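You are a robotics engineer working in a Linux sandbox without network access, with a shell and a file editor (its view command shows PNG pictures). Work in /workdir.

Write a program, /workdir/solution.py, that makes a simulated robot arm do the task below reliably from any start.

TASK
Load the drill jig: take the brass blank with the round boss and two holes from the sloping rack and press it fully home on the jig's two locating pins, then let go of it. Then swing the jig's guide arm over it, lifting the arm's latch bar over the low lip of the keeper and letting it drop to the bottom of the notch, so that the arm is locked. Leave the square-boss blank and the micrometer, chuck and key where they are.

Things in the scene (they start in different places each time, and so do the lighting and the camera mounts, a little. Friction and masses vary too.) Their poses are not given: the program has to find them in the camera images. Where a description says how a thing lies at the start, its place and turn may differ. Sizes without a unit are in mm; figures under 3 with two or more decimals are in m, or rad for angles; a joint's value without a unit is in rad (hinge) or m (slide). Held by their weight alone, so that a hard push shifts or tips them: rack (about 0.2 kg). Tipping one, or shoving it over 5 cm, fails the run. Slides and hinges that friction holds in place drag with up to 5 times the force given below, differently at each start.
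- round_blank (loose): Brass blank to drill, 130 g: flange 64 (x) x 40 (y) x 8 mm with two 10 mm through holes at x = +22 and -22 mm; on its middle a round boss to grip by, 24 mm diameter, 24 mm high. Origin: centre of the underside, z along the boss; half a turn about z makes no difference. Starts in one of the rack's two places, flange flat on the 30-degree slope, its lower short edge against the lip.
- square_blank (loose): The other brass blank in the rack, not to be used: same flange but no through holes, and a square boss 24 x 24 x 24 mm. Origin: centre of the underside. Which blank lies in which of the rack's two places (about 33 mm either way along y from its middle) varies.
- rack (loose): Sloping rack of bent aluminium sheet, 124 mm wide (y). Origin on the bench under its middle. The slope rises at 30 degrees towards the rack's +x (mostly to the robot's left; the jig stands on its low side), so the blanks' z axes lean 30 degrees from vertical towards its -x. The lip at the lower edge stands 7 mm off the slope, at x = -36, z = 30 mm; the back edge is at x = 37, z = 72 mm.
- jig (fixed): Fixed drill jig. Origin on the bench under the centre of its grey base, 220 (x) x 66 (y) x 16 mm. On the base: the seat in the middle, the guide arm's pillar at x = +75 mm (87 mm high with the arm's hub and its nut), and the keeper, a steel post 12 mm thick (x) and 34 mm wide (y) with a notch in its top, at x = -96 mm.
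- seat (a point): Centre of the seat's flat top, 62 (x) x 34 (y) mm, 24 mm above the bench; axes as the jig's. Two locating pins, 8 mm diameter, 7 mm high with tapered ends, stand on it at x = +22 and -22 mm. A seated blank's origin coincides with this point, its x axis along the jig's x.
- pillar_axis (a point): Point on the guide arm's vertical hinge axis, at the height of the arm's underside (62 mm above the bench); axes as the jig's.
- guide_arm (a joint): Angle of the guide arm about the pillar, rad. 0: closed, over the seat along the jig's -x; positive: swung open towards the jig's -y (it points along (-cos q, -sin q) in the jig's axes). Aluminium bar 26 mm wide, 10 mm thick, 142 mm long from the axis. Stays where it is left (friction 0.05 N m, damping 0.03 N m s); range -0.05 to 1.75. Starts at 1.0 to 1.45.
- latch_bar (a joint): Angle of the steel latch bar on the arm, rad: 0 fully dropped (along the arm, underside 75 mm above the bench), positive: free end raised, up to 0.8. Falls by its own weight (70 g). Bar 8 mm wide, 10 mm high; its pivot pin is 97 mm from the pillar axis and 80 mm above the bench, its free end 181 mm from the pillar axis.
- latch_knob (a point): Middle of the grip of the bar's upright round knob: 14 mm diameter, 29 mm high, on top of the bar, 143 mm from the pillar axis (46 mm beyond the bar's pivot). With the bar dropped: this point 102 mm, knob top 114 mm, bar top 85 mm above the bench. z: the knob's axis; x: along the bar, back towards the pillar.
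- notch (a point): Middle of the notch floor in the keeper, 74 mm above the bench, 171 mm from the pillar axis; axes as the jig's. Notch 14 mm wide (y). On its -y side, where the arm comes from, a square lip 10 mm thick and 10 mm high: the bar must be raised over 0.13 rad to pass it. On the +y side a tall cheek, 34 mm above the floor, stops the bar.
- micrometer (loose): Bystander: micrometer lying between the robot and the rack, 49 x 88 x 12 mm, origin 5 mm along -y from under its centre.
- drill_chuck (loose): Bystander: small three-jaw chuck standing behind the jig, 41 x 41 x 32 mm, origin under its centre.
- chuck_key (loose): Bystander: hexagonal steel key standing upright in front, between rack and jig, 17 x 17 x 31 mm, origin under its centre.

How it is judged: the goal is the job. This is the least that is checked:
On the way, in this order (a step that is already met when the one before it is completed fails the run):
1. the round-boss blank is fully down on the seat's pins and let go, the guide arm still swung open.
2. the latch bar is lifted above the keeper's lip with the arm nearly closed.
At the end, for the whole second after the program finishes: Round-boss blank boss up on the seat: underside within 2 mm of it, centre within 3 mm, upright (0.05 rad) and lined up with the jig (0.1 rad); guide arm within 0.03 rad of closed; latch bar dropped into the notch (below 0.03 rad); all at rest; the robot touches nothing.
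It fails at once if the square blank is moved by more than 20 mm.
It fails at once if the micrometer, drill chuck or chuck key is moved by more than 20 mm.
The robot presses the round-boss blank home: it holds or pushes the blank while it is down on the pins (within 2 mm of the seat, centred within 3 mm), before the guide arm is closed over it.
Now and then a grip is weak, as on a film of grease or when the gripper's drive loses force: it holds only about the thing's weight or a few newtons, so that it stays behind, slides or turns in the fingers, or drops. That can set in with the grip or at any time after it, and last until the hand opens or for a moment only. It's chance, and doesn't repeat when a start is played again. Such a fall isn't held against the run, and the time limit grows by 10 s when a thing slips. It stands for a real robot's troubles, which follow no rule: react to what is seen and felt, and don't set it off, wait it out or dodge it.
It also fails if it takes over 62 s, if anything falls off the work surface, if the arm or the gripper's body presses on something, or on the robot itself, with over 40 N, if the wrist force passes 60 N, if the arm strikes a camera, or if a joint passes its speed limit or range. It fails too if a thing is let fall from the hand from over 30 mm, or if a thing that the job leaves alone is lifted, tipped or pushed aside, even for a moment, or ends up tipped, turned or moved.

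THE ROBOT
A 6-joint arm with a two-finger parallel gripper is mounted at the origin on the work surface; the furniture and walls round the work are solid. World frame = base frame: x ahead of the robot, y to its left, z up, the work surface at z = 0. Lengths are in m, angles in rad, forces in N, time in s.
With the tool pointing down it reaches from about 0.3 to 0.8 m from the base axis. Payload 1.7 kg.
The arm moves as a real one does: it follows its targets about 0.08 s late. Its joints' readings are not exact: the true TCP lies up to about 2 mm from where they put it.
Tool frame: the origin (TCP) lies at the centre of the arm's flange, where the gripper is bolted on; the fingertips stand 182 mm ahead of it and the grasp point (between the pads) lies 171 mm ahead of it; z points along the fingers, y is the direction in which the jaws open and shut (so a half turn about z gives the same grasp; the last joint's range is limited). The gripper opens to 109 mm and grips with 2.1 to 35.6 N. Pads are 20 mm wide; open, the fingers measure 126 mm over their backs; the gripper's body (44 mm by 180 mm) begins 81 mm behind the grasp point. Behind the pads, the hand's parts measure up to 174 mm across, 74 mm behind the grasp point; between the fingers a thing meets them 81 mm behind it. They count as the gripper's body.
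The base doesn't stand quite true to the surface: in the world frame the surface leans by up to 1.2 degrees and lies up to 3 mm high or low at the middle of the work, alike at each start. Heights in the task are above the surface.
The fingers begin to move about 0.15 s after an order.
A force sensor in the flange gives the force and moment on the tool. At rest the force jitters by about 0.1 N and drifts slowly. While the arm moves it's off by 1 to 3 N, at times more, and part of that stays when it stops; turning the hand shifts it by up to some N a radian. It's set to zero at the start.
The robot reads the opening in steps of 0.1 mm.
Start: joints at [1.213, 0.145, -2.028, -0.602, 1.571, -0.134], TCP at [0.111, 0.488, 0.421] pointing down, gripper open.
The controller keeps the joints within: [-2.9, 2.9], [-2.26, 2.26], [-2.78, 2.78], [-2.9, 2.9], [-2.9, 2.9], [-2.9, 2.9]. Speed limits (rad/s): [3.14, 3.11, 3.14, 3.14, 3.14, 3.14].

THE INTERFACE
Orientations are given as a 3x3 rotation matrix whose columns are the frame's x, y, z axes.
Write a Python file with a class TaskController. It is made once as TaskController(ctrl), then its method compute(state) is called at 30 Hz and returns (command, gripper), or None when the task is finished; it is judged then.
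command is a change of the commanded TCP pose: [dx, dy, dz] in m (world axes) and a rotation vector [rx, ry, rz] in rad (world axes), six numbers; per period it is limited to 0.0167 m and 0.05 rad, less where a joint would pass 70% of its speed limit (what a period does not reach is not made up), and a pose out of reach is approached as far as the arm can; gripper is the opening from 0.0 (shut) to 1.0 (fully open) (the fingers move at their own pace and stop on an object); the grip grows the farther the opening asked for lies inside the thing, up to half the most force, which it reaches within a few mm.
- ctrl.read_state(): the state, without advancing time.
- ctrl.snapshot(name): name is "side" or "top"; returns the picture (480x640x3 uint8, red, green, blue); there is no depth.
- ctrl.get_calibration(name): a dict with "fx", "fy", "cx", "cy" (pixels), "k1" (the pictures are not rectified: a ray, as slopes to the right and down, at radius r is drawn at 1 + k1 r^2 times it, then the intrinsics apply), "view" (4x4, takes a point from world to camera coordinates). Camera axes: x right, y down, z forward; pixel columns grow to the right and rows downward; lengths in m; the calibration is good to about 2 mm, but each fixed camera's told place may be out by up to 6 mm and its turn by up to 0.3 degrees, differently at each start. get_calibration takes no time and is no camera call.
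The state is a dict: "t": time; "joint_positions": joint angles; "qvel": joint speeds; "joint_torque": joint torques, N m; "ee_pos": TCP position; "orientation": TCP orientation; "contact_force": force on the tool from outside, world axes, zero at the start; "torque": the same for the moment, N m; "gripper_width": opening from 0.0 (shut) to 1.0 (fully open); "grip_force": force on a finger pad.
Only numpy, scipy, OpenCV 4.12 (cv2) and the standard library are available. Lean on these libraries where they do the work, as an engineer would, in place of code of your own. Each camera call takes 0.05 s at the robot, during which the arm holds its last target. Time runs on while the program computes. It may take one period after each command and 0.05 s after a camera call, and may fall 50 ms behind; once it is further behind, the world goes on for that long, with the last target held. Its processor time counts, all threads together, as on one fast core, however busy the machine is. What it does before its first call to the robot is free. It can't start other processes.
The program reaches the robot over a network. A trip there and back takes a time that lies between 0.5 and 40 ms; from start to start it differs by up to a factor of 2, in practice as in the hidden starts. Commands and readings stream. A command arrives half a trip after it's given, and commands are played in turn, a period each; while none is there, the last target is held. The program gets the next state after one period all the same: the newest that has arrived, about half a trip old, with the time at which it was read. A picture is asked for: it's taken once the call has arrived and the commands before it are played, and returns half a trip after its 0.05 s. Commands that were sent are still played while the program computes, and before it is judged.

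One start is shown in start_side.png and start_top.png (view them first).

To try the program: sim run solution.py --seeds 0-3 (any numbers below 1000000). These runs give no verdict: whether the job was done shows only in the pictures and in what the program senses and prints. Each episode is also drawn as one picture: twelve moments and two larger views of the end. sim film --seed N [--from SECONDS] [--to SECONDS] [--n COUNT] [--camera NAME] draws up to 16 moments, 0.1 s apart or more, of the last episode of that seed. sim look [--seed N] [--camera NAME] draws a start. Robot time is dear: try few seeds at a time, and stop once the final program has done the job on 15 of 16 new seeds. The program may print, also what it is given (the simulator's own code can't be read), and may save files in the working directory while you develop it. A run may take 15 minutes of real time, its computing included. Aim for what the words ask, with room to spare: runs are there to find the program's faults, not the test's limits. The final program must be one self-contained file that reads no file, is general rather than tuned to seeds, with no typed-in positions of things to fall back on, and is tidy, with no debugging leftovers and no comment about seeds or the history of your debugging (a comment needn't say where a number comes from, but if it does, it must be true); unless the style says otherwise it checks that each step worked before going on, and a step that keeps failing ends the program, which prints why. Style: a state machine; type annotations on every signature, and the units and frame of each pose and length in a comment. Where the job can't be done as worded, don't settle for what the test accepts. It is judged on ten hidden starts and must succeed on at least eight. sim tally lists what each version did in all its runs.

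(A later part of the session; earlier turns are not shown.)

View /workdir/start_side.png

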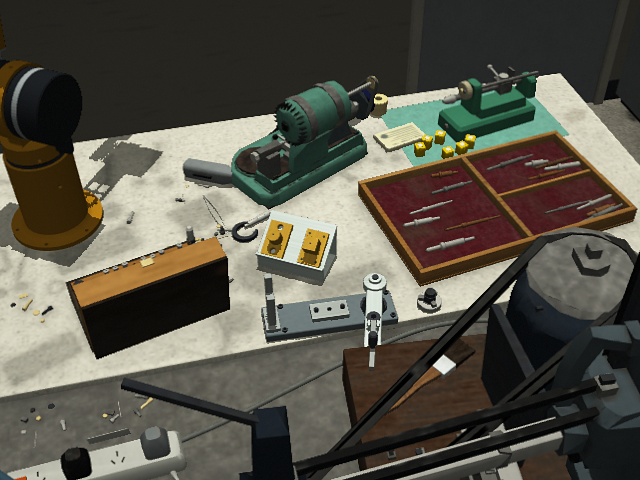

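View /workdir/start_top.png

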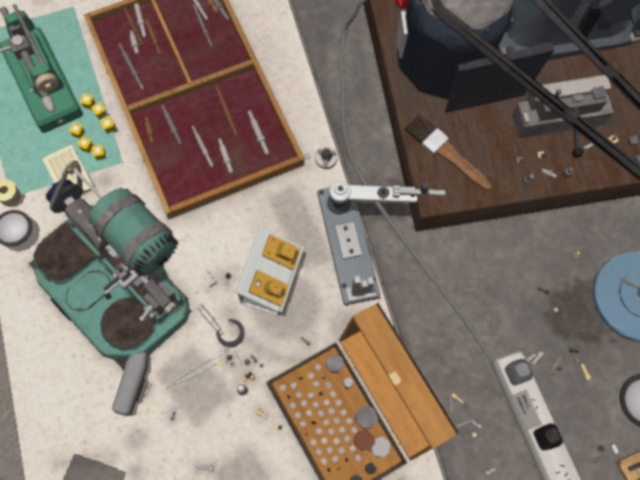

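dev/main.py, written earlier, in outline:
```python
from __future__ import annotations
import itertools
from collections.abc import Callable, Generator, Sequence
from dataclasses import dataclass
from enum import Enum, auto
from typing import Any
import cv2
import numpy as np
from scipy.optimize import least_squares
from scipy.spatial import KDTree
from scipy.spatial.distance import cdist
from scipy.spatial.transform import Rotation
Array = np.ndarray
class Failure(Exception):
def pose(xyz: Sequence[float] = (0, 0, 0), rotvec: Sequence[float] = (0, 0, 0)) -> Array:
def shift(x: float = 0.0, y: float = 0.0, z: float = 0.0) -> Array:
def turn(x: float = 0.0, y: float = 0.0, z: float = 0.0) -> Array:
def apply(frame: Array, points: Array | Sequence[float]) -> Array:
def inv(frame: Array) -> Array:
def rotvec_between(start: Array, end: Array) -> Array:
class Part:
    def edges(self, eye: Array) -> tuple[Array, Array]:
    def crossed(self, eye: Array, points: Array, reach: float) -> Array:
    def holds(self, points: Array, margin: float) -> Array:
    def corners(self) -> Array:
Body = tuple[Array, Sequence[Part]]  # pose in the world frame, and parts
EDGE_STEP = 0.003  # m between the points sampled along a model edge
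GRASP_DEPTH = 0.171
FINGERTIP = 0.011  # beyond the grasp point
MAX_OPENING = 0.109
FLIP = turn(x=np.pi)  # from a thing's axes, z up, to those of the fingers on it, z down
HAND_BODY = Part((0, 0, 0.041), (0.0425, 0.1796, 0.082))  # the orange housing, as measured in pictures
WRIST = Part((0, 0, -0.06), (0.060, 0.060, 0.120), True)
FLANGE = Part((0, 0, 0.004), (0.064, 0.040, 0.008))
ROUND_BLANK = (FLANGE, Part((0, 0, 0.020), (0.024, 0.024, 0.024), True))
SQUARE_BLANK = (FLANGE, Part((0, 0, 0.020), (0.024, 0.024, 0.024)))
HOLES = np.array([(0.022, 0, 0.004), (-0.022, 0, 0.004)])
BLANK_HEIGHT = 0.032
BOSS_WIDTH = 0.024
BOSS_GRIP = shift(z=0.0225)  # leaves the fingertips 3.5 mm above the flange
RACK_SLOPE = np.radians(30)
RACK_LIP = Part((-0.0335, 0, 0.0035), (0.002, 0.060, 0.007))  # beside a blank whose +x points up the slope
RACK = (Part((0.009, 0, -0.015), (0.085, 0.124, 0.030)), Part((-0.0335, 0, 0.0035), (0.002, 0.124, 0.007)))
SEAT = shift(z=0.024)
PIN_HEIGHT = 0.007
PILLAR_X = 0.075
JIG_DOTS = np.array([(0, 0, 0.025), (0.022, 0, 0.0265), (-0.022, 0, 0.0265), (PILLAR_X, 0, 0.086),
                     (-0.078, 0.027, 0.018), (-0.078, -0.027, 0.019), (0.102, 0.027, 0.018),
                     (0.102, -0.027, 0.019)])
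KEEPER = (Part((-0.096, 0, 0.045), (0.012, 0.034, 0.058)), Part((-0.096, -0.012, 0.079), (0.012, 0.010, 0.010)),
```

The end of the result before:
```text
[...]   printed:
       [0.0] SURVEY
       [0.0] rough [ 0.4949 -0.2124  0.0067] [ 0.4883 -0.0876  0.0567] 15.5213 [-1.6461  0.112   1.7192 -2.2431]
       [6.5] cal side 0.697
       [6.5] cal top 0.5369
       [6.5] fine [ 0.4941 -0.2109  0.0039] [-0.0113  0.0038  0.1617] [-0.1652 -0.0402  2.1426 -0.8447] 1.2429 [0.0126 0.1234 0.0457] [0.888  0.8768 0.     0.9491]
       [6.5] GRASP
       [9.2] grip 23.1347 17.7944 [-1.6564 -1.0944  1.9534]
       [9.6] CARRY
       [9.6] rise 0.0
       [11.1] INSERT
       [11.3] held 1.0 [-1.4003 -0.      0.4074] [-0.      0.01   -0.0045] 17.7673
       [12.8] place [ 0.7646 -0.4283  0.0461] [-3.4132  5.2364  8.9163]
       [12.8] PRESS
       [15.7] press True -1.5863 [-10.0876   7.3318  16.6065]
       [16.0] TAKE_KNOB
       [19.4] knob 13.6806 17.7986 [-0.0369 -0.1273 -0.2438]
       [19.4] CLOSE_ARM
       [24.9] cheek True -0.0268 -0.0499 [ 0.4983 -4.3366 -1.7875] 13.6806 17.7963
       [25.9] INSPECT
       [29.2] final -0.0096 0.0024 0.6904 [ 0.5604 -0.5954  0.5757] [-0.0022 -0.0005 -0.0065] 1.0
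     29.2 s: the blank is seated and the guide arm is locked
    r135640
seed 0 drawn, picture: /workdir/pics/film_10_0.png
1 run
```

View /workdir/pics/film_10_0.png

```bash
cd /workdir; cat > dev/lg.py <<'E'
import sys;sys.path.insert(0,'dev')
from main import *
d=pickle.load(open(f'data/{sys.argv[1]}.pkl','rb'));J=d['jig']
for st,g,cur in d['log'][::int(sys.argv[4]) if len(sys.argv)>4 else 1]:
    if float(sys.argv[2])<st['t']<float(sys.argv[3]):
        p=st['ee_pos']+st['orientation'][:,2]*.171
        print('%.2f'%st['t'],cur[:5],(apply(inv(J),g[:3,3])*1000).round(1),(apply(inv(J),p)*1000).round(1),(st['contact_force']@J[:3,:3]).round(1),round(st['gripper_width']*109,1),round(st['grip_force'],1))
E
python3 dev/lg.py r135640 11.7 16.1 2;  python3 dev/lg.py r135640 19.3 26.5 3
```

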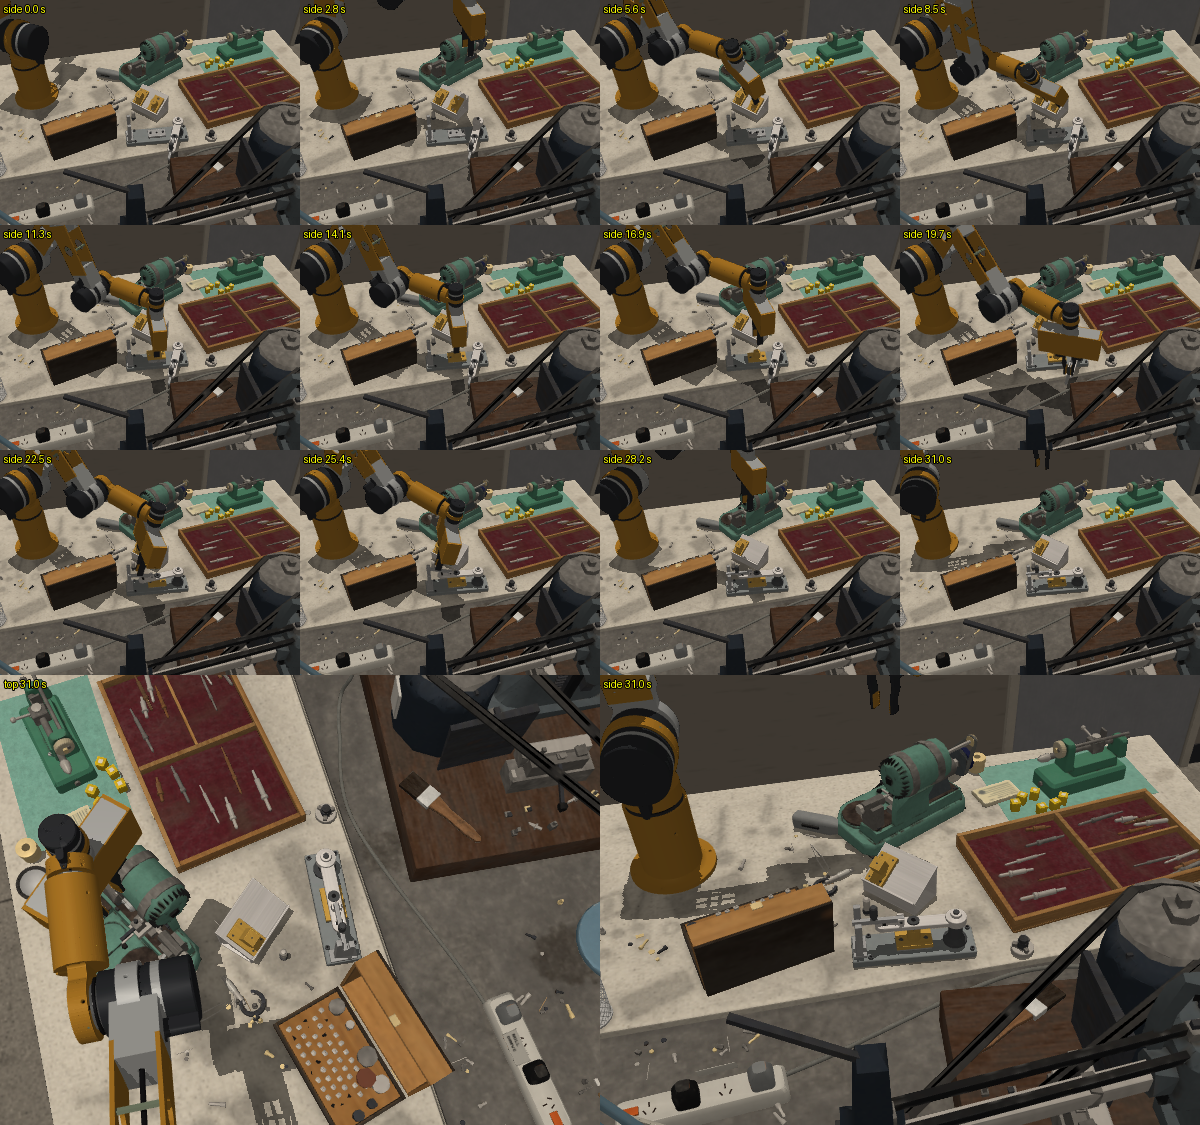

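```text
11.74 INSER [ 1.1 -0.1 57.1] [ 3.1 -0.4 57.9] [ 6.5 -9.1 -2. ] 23.1 17.8
11.81 INSER [ 3.1 -0.4 57.5] [ 3.1 -0.4 57.9] [ 6.5 -8.9 -2.2] 23.1 17.8
11.88 INSER [ 3.1 -0.4 56.7] [ 3.4 -0.6 58.3] [ 6.5 -9.3 -2.2] 23.1 17.8
11.94 INSER [ 3.1 -0.4 55.9] [ 3.4 -0.5 57.7] [ 7.5 -8.9 -2. ] 23.1 17.8
12.01 INSER [ 3.1 -0.4 55.1] [ 2.9 -0.2 56.4] [ 6.6 -9.7 -2.9] 23.1 17.8
12.07 INSER [ 3.1 -0.4 54.3] [ 2.5 -0.1 55.1] [ 6.9 -8.8 -2.3] 23.1 17.8
12.14 INSER [ 3.1 -0.4 53.5] [ 2.2 -0.2 54.1] [ 7.  -9.2 -2.2] 23.1 17.8
12.21 INSER [ 3.1 -0.4 52.7] [ 2.  -0.4 53.2] [ 6.4 -9.1 -1.9] 23.1 17.8
12.28 INSER [ 3.1 -0.4 51.9] [ 1.9 -0.4 52.4] [ 6.  -8.2 -2. ] 23.1 17.8
12.34 INSER [ 3.1 -0.4 51.1] [ 1.8 -0.5 51.6] [ 6.4 -8.2 -1.5] 23.1 17.8
12.41 INSER [ 3.1 -0.4 50.3] [ 1.8 -0.5 50.8] [ 5.7 -8.3 -2.1] 23.1 17.8
12.47 INSER [ 3.1 -0.4 49.5] [ 1.8 -0.4 50. ] [ 6.4 -8.2 -1.1] 23.1 17.8
12.54 INSER [ 3.1 -0.4 48.7] [ 1.8 -0.4 49.1] [ 6.8 -8.  -1.6] 23.1 17.8
12.61 INSER [ 3.1 -0.4 47.9] [ 1.7 -0.3 48.3] [ 6.9 -7.8 -1.5] 23.1 17.8
12.68 INSER [ 3.1 -0.4 47.1] [ 1.7 -0.3 47.5] [ 6.5 -8.3 -2. ] 23.1 17.8
12.74 INSER [ 3.1 -0.4 46.3] [ 1.7 -0.3 46.7] [ 6.8 -8.3 -1.4] 23.1 17.8
12.81 INSER [ 3.1 -0.4 45.5] [ 1.9 -0.4 46.2] [ 4.1 -3.4  7.3] 23.1 17.8
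12.88 PRESS [ 3.1 -0.4 45.5] [ 2.2 -0.5 46. ] [-2.1  0.8 15.4] 23.1 17.8
12.94 PRESS [ 3.1 -0.4 45.5] [ 2.2 -0.5 46.1] [-0.7 -0.5 13.9] 23.1 17.8
13.01 PRESS [ 3.1 -0.4 45.5] [ 2.1 -0.5 45.9] [ 7.7 -9.1  0.7] 26.5 0.0
13.07 PRESS [ 3.1 -0.4 45.5] [ 1.9 -0.5 45.5] [ 7.5 -9.  -0. ] 34.3 0.0
13.14 PRESS [ 3.1 -0.4 45.5] [ 1.9 -0.4 45.3] [ 7.1 -9.2  0.1] 37.0 0.0
13.21 PRESS [ 3.1 -0.4 45.5] [ 1.8 -0.4 45.3] [ 7.  -9.1  0.2] 37.8 0.0
13.28 PRESS [ 3.1 -0.4 45.5] [ 1.8 -0.4 45.3] [ 6.9 -9.2 -0.1] 37.9 0.0
13.34 PRESS [ 3.1 -0.4 45.9] [ 1.8 -0.4 45.3] [ 6.8 -8.9  0.2] 38.0 0.0
13.41 PRESS [ 3.1 -0.4 48.3] [ 1.8 -0.4 45.3] [ 6.6 -9.4  0.1] 38.0 0.0
13.47 PRESS [ 3.  -0.5 54. ] [ 1.5 -0.2 45.5] [ 6.2 -9.  -0.3] 38.0 0.0
13.54 PRESS [ 3.  -0.6 62.5] [ 0.6  0.5 48.7] [ 6.7 -7.8 -2.1] 38.0 0.0
13.61 PRESS [ 3.  -0.7 71. ] [ 0.7  0.3 57. ] [ 6.4 -8.7 -1.5] 38.0 0.0
13.68 PRESS [ 2.9 -0.7 76.7] [ 1.2 -0.2 67.1] [ 6.9 -8.9  0.3] 38.0 0.0
13.74 PRESS [ 2.9 -0.8 79.1] [ 1.5 -0.6 75.1] [ 6.5 -8.9  0.7] 38.0 0.0
13.81 PRESS [ 2.9 -0.8 79.5] [ 1.4 -0.7 79. ] [ 5.9 -9.   0.8] 38.0 0.0
13.88 PRESS [ 2.  -0.6 78.4] [ 1.  -0.4 79.1] [ 6.2 -8.  -0.1] 38.0 0.0
13.94 PRESS [ 0.2 -0.1 76.2] [ 0.2 -0.3 78.4] [ 5.1 -8.5 -0.5] 38.0 0.0
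14.01 PRESS [-0.  -0.1 76. ] [-0.9 -0.1 77.3] [ 6.6 -8.6 -0.1] 34.6 0.0
14.07 PRESS [-0.  -0.1 76. ] [-1.4  0.1 76.5] [ 6.8 -8.6 -0.3] 25.9 0.0
14.14 PRESS [-0.  -0.1 76. ] [-1.6  0.2 76.1] [ 6.7 -8.5 -0.8] 15.9 0.0
14.21 PRESS [-0.  -0.1 76. ] [-1.6  0.2 75.8] [ 6.6 -8.9 -0. ] 5.7 0.0
14.28 PRESS [-0.  -0.1 76. ] [-1.4  0.1 75.8] [ 6.4 -9.  -0.2] 1.4 0.0
14.34 PRESS [-0.  -0.1 76. ] [-1.3 -0.  75.8] [ 6.2 -9.  -0.2] 0.4 0.0
14.41 PRESS [-0.  -0.1 76. ] [-1.4 -0.1 75.8] [ 6.4 -9.1 -0.1] 0.4 0.0
14.47 PRESS [-0.  -0.1 76. ] [-1.4 -0.3 75.7] [ 6.5 -9.3 -0.2] 0.4 0.0
14.54 PRESS [-0.  -0.1 76. ] [-1.5 -0.3 75.7] [ 6.3 -9.4 -0.2] 0.4 0.0
14.61 PRESS [-0.  -0.1 76. ] [-1.5 -0.3 75.7] [ 6.3 -9.4 -0.2] 0.4 0.0
14.68 PRESS [-0.  -0.1 76. ] [-1.5 -0.3 75.6] [ 6.4 -9.3 -0.4] 0.4 0.0
14.74 PRESS [-0.  -0.1 76. ] [-1.4 -0.3 75.6] [ 6.3 -9.3 -0.6] 0.4 0.0
14.81 PRESS [-1.4 -0.3 74.8] [-1.5 -0.3 75.6] [ 6.7 -9.2  0.3] 0.4 0.0
14.88 PRESS [-1.4 -0.3 74. ] [-1.7 -0.1 74.8] [ 6.6 -9.9 -0.4] 0.4 0.0
14.94 PRESS [-1.4 -0.3 73.2] [-2.1  0.2 73.4] [ 6.4 -9.4 -0.5] 0.4 0.0
15.01 PRESS [-1.4 -0.3 72.4] [-2.5  0.6 71.9] [ 6.  -9.  -0.5] 0.4 0.0
15.07 PRESS [-1.4 -0.3 71.6] [-2.3  0.4 71.2] [ 6.1 -9.2  0.3] 0.4 0.0
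15.14 PRESS [-1.4 -0.3 70.8] [-1.9  0.1 70.9] [ 5.4 -8.8 -0.1] 0.4 0.0
15.21 PRESS [-1.4 -0.3 70. ] [-1.6 -0.1 70.4] [ 5.9 -9.5  0.3] 0.4 0.0
15.28 PRESS [-1.4 -0.3 69.2] [-1.4 -0.3 69.8] [ 6.5 -9.4 -0.1] 0.4 0.0
15.34 PRESS [-1.4 -0.3 68.4] [-1.3 -0.4 69.2] [ 6.1 -9.3 -0.5] 0.4 0.0
15.41 PRESS [-1.4 -0.3 67.6] [-1.1 -0.5 68.6] [ 6.1 -9.6 -0.2] 0.4 0.0
15.47 PRESS [-1.4 -0.3 66.8] [-1.  -0.6 67.9] [ 5.9 -9.3 -0.5] 0.4 0.0
15.54 PRESS [-1.4 -0.3 66. ] [-0.9 -0.6 67.2] [ 5.9 -9.7 -0.4] 0.4 0.0
15.61 PRESS [-1.4 -0.3 65.2] [-0.9 -0.7 66.4] [ 6.8 -9.5 -0.3] 0.4 0.0
15.68 PRESS [-1.4 -0.3 64.4] [-0.8 -0.7 65.7] [ 7.7 -9.3 -0.5] 0.4 0.0
15.74 PRESS [-1.5 -0.3 63.9] [-0.5 -0.9 65.4] [-2.5 -0.7 16.2] 0.4 8.0
15.81 PRESS [-1.5 -0.3 64.9] [-0.5 -0.9 65.4] [-4.4  0.4 18.8] 0.4 9.6
15.88 PRESS [-1.5 -0.3 68.9] [-0.5 -0.9 65.4] [-1.6 -1.3 13.1] 0.4 6.8
15.94 PRESS [-1.5 -0.4 73. ] [-0.8 -0.8 66.6] [ 7.2 -8.3 -1.4] 0.4 0.0
16.01 PRESS [-1.5 -0.4 73.9] [-1.4 -0.4 69.6] [ 6.  -8.5  0.3] 0.4 0.0
16.07 TAKE_ [-1.5 -0.4 74.9] [-1.1 -0.7 73. ] [ 7.  -9.1  0.1] 0.4 0.0
19.34 TAKE_ [  28.9 -135.4  102. ] [  29.2 -135.7  102.4] [-0.5  0.9 -0.4] 16.9 0.0
19.44 TAKE_ [  28.9 -135.4  102. ] [  29.2 -135.8  102.4] [-0.8  0.4 -0.7] 13.7 17.8
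19.54 CLOSE [  27.9 -135.   102. ] [  29.2 -135.7  102.4] [ 0.1 -0.8  0.1] 13.7 17.8
19.64 CLOSE [  21.9 -132.8  102. ] [  27.7 -135.3  102.3] [0.7 1.  3.9] 13.7 17.8
19.74 CLOSE [  11.3 -128.   102. ] [  20.4 -132.4  102.3] [-0.1 -0.6  3.1] 13.7 17.8
19.84 CLOSE [   0.1 -121.8  102. ] [   9.1 -127.1  102.3] [ 0.5 -0.8  0.8] 13.7 17.8
19.94 CLOSE [ -10.5 -114.6  102. ] [  -2.3 -120.4  102.2] [ 2.1 -0.9  0.7] 13.7 17.8
20.04 CLOSE [ -20.4 -106.6  102. ] [ -12.8 -112.9  102.2] [ 3.  -0.8  0.8] 13.7 17.8
20.14 CLOSE [-29.5 -97.6 102. ] [ -22.5 -104.5  102.1] [ 5.  -2.8 -0.1] 13.7 17.8
20.24 CLOSE [-37.8 -87.9 102. ] [-31.5 -95.3 102.1] [ 4.8 -2.5 -0.6] 13.7 17.8
20.34 CLOSE [-45.2 -77.5 102. ] [-39.6 -85.4 102. ] [ 9.2 -1.4 -1.2] 13.7 17.8
20.44 CLOSE [-51.6 -66.5 102. ] [-46.8 -74.9 101.9] [15.   2.4 -1.4] 13.7 17.8
20.54 CLOSE [-57.  -54.9 102. ] [-53.  -63.7 101.9] [16.   0.3 -2.9] 13.7 17.8
20.64 CLOSE [-61.1 -43.9 102. ] [-58.2 -52.1 101.9] [17.4 -3.  -5.3] 13.7 17.8
20.74 CLOSE [-62.9 -37.8 102. ] [-61.7 -41.9 101.9] [15.9 -3.1 -7. ] 13.7 17.8
20.84 CLOSE [-63.2 -36.8 102. ] [-63.1 -37.  101.9] [16.9 -4.7 -6.6] 13.7 17.8
20.94 CLOSE [-63.  -36.7 102.5] [-63.3 -36.6 101.9] [16.  -4.7 -6.9] 13.7 17.8
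21.04 CLOSE [-61.9 -36.4 104.6] [-63.6 -35.8 101.8] [20.6 -3.6 -5.9] 13.7 17.8
21.14 CLOSE [-60.4 -36.  107.2] [-62.6 -35.4 103.8] [18.3 -1.2 -5.7] 13.7 17.8
21.24 CLOSE [-58.9 -35.6 109.6] [-60.9 -35.  106.8] [16.5 -3.  -6.7] 13.7 17.8
21.34 CLOSE [-57.2 -35.2 111.9] [-59.4 -34.6 109.1] [14.9 -3.1 -6.7] 13.7 17.8
21.44 CLOSE [-56.  -34.9 113.3] [-57.6 -34.5 111.4] [11.1 -2.4 -6.7] 13.7 17.8
21.54 CLOSE [-55.9 -34.8 113.5] [-56.4 -34.4 112.9] [ 9.9 -3.9 -7.1] 13.7 17.8
21.64 CLOSE [-55.9 -34.8 113.5] [-56.5 -34.3 112.9] [13.3 -5.1 -9.8] 13.7 17.8
21.74 CLOSE [-55.9 -34.8 113.5] [-56.6 -34.3 112.8] [13.4 -5.3 -9.7] 13.7 17.8
21.84 CLOSE [-55.9 -34.7 113.5] [-56.6 -34.3 112.8] [13.9 -5.  -9.6] 13.7 17.8
21.94 CLOSE [-56.2 -33.8 113.5] [-56.7 -34.2 112.7] [13.8 -4.6 -8.6] 13.7 17.8
22.04 CLOSE [-56.8 -31.5 113.5] [-57.  -33.6 112.6] [15.1 -4.1 -9.6] 13.7 17.8
22.14 CLOSE [-57.4 -28.7 113.5] [-56.9 -31.9 113.2] [ 14.9  -4.7 -11. ] 13.7 17.8
22.24 CLOSE [-58.  -25.8 113.5] [-57.1 -29.5 113.6] [ 13.1  -4.6 -11.1] 13.7 17.8
22.34 CLOSE [-58.5 -22.9 113.5] [-57.8 -26.6 113.6] [ 14.2  -5.1 -11.6] 13.7 17.8
22.44 CLOSE [-59.  -20.1 113.5] [-58.3 -23.8 113.6] [ 13.8  -5.4 -11.5] 13.7 17.8
22.54 CLOSE [-59.4 -17.2 113.5] [-58.7 -21.1 113.7] [ 13.8  -6.5 -11.8] 13.7 17.8
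22.64 CLOSE [-59.7 -14.3 113.5] [-59.2 -18.2 113.7] [ 12.6  -7.1 -11.6] 13.7 17.8
22.74 CLOSE [-60.  -11.4 113.5] [-59.5 -15.4 113.8] [ 13.4  -7.1 -10.7] 13.7 17.8
22.84 CLOSE [-60.2  -8.4 113.5] [-59.8 -12.5 113.8] [ 13.7  -6.9 -10.9] 13.7 17.8
22.94 CLOSE [-60.3  -5.8 113.5] [-60.   -9.7 113.8] [ 12.9  -7.3 -10.7] 13.7 17.8
23.04 CLOSE [-60.4  -4.3 113.5] [-60.1  -7.4 113.9] [ 12.6  -8.8 -11.1] 13.7 17.8
23.14 CLOSE [-60.4  -4.1 113.5] [-60.1  -6.3 114. ] [ 13.2  -8.4 -11.7] 13.7 17.8
23.24 CLOSE [-60.4  -4.1 113.5] [-60.2  -6.2 114. ] [ 12.5  -8.4 -11.3] 13.7 17.8
23.34 CLOSE [-60.4  -4.1 113.5] [-60.2  -6.2 114. ] [ 12.8  -8.2 -11.5] 13.7 17.8
23.44 CLOSE [-60.4  -4.  113.5] [-60.2  -6.2 114. ] [ 12.5  -7.8 -11.6] 13.7 17.8
23.54 CLOSE [-60.4  -3.7 113.5] [-60.2  -6.1 113.9] [ 12.8  -8.1 -11.1] 13.7 17.8
23.64 CLOSE [-60.4  -2.9 113.5] [-60.2  -5.8 113.9] [ 11.7  -8.8 -10.8] 13.7 17.8
23.74 CLOSE [-60.4  -2.1 113.5] [-60.3  -4.9 113.9] [ 12.5  -8.5 -11. ] 13.7 17.8
23.84 CLOSE [-60.5  -1.3 113.5] [-60.3  -4.1 113.9] [ 12.9  -8.7 -10.9] 13.7 17.8
23.94 CLOSE [-60.5  -0.5 113.5] [-60.3  -3.3 113.9] [ 13.1  -8.2 -10.7] 13.7 17.8
24.04 CLOSE [-60.5   0.3 113.5] [-60.3  -2.6 113.9] [ 12.4  -8.4 -11.5] 13.7 17.8
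24.14 CLOSE [-60.5   1.1 113.5] [-60.3  -1.8 113.9] [ 12.7  -8.8 -10.7] 13.7 17.8
24.24 CLOSE [-60.5   1.9 113.5] [-60.4  -1.  114. ] [ 13.3  -9.5 -10.4] 13.7 17.8
24.34 CLOSE [-60.4   2.7 113.5] [-60.4  -0.2 114. ] [ 12.2 -10.2  -9.8] 13.7 17.8
24.44 CLOSE [-60.4   3.5 113.5] [-60.4   0.5 114. ] [11.2 -9.8 -9.6] 13.7 17.8
24.54 CLOSE [-60.4   4.3 113.5] [-60.3   1.3 114. ] [11.3 -8.6 -9.9] 13.7 17.8
24.64 CLOSE [-60.4   5.1 113.5] [-60.3   2.1 114. ] [11.3 -8.4 -9.8] 13.7 17.8
24.74 CLOSE [-60.3   5.8 113.5] [-60.3   2.9 114. ] [10.1 -9.1 -9.9] 13.7 17.8
24.84 CLOSE [-60.3   6.6 113.5] [-60.3   3.6 114. ] [ 12.4 -10.7 -11. ] 13.7 17.8
24.94 CLOSE [-60.3   6.7 113.5] [-60.2   3.6 114.2] [ 12.9 -13.2 -13.8] 13.7 17.8
25.04 CLOSE [-60.4   5.2 113.5] [-60.2   3.6 114.2] [ 12.8 -13.7 -13.6] 13.7 17.8
25.14 CLOSE [-60.4   3.4 113.5] [-60.2   3.6 114.2] [ 14.1 -12.7 -13.8] 13.7 17.8
25.24 CLOSE [-60.5   1.6 113.5] [-60.3   3.5 114.2] [ 16.5 -11.  -15.1] 13.7 17.8
25.34 CLOSE [-60.5   1.3 113.4] [-60.3   3.5 114.2] [ 18.6  -8.9 -17.2] 13.7 17.8
25.44 CLOSE [-61.4   1.3 112.4] [-59.7   2.4 114.9] [ 14.9  -8.2 -15.6] 13.7 17.8
25.54 CLOSE [-63.1   1.3 110.2] [-61.    1.9 113.2] [ 7.7 -9.  -7.5] 13.7 17.8
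25.64 CLOSE [-64.7   1.3 107.8] [-62.6   2.1 111.4] [ 15.8  -9.7 -14. ] 13.7 17.8
25.74 CLOSE [-66.2   1.3 105.4] [-63.7   2.1 110. ] [ 17.6  -9.  -12.8] 13.7 17.8
25.84 CLOSE [-67.2   1.3 103.6] [-65.3   2.  107.6] [ 18.3 -10.4 -12.2] 13.7 17.8
25.94 INSPE [-67.3   1.3 103.4] [-66.7   2.1 105.3] [20.1 -9.7 -9.2] 13.7 17.8
26.04 INSPE [-67.3   1.3 103.4] [-66.6   1.8 105.2] [16.3 -8.3 -6. ] 13.7 17.8
26.14 INSPE [-67.3   1.3 103.4] [-67.1   1.2 105.4] [ 7.  -9.9 -0.6] 21.1 0.0
26.24 INSPE [-67.3   1.3 103.4] [-67.2   0.9 105.4] [ 6.3 -9.6 -0.6] 31.9 0.0
26.34 INSPE [-67.3   1.3 103.4] [-67.3   0.9 105.4] [ 6.5 -9.8 -1.1] 33.7 0.0
26.44 INSPE [-67.3   1.3 103.4] [-67.3   0.8 105.4] [ 6.5 -9.7 -0.8] 33.9 0.0
```

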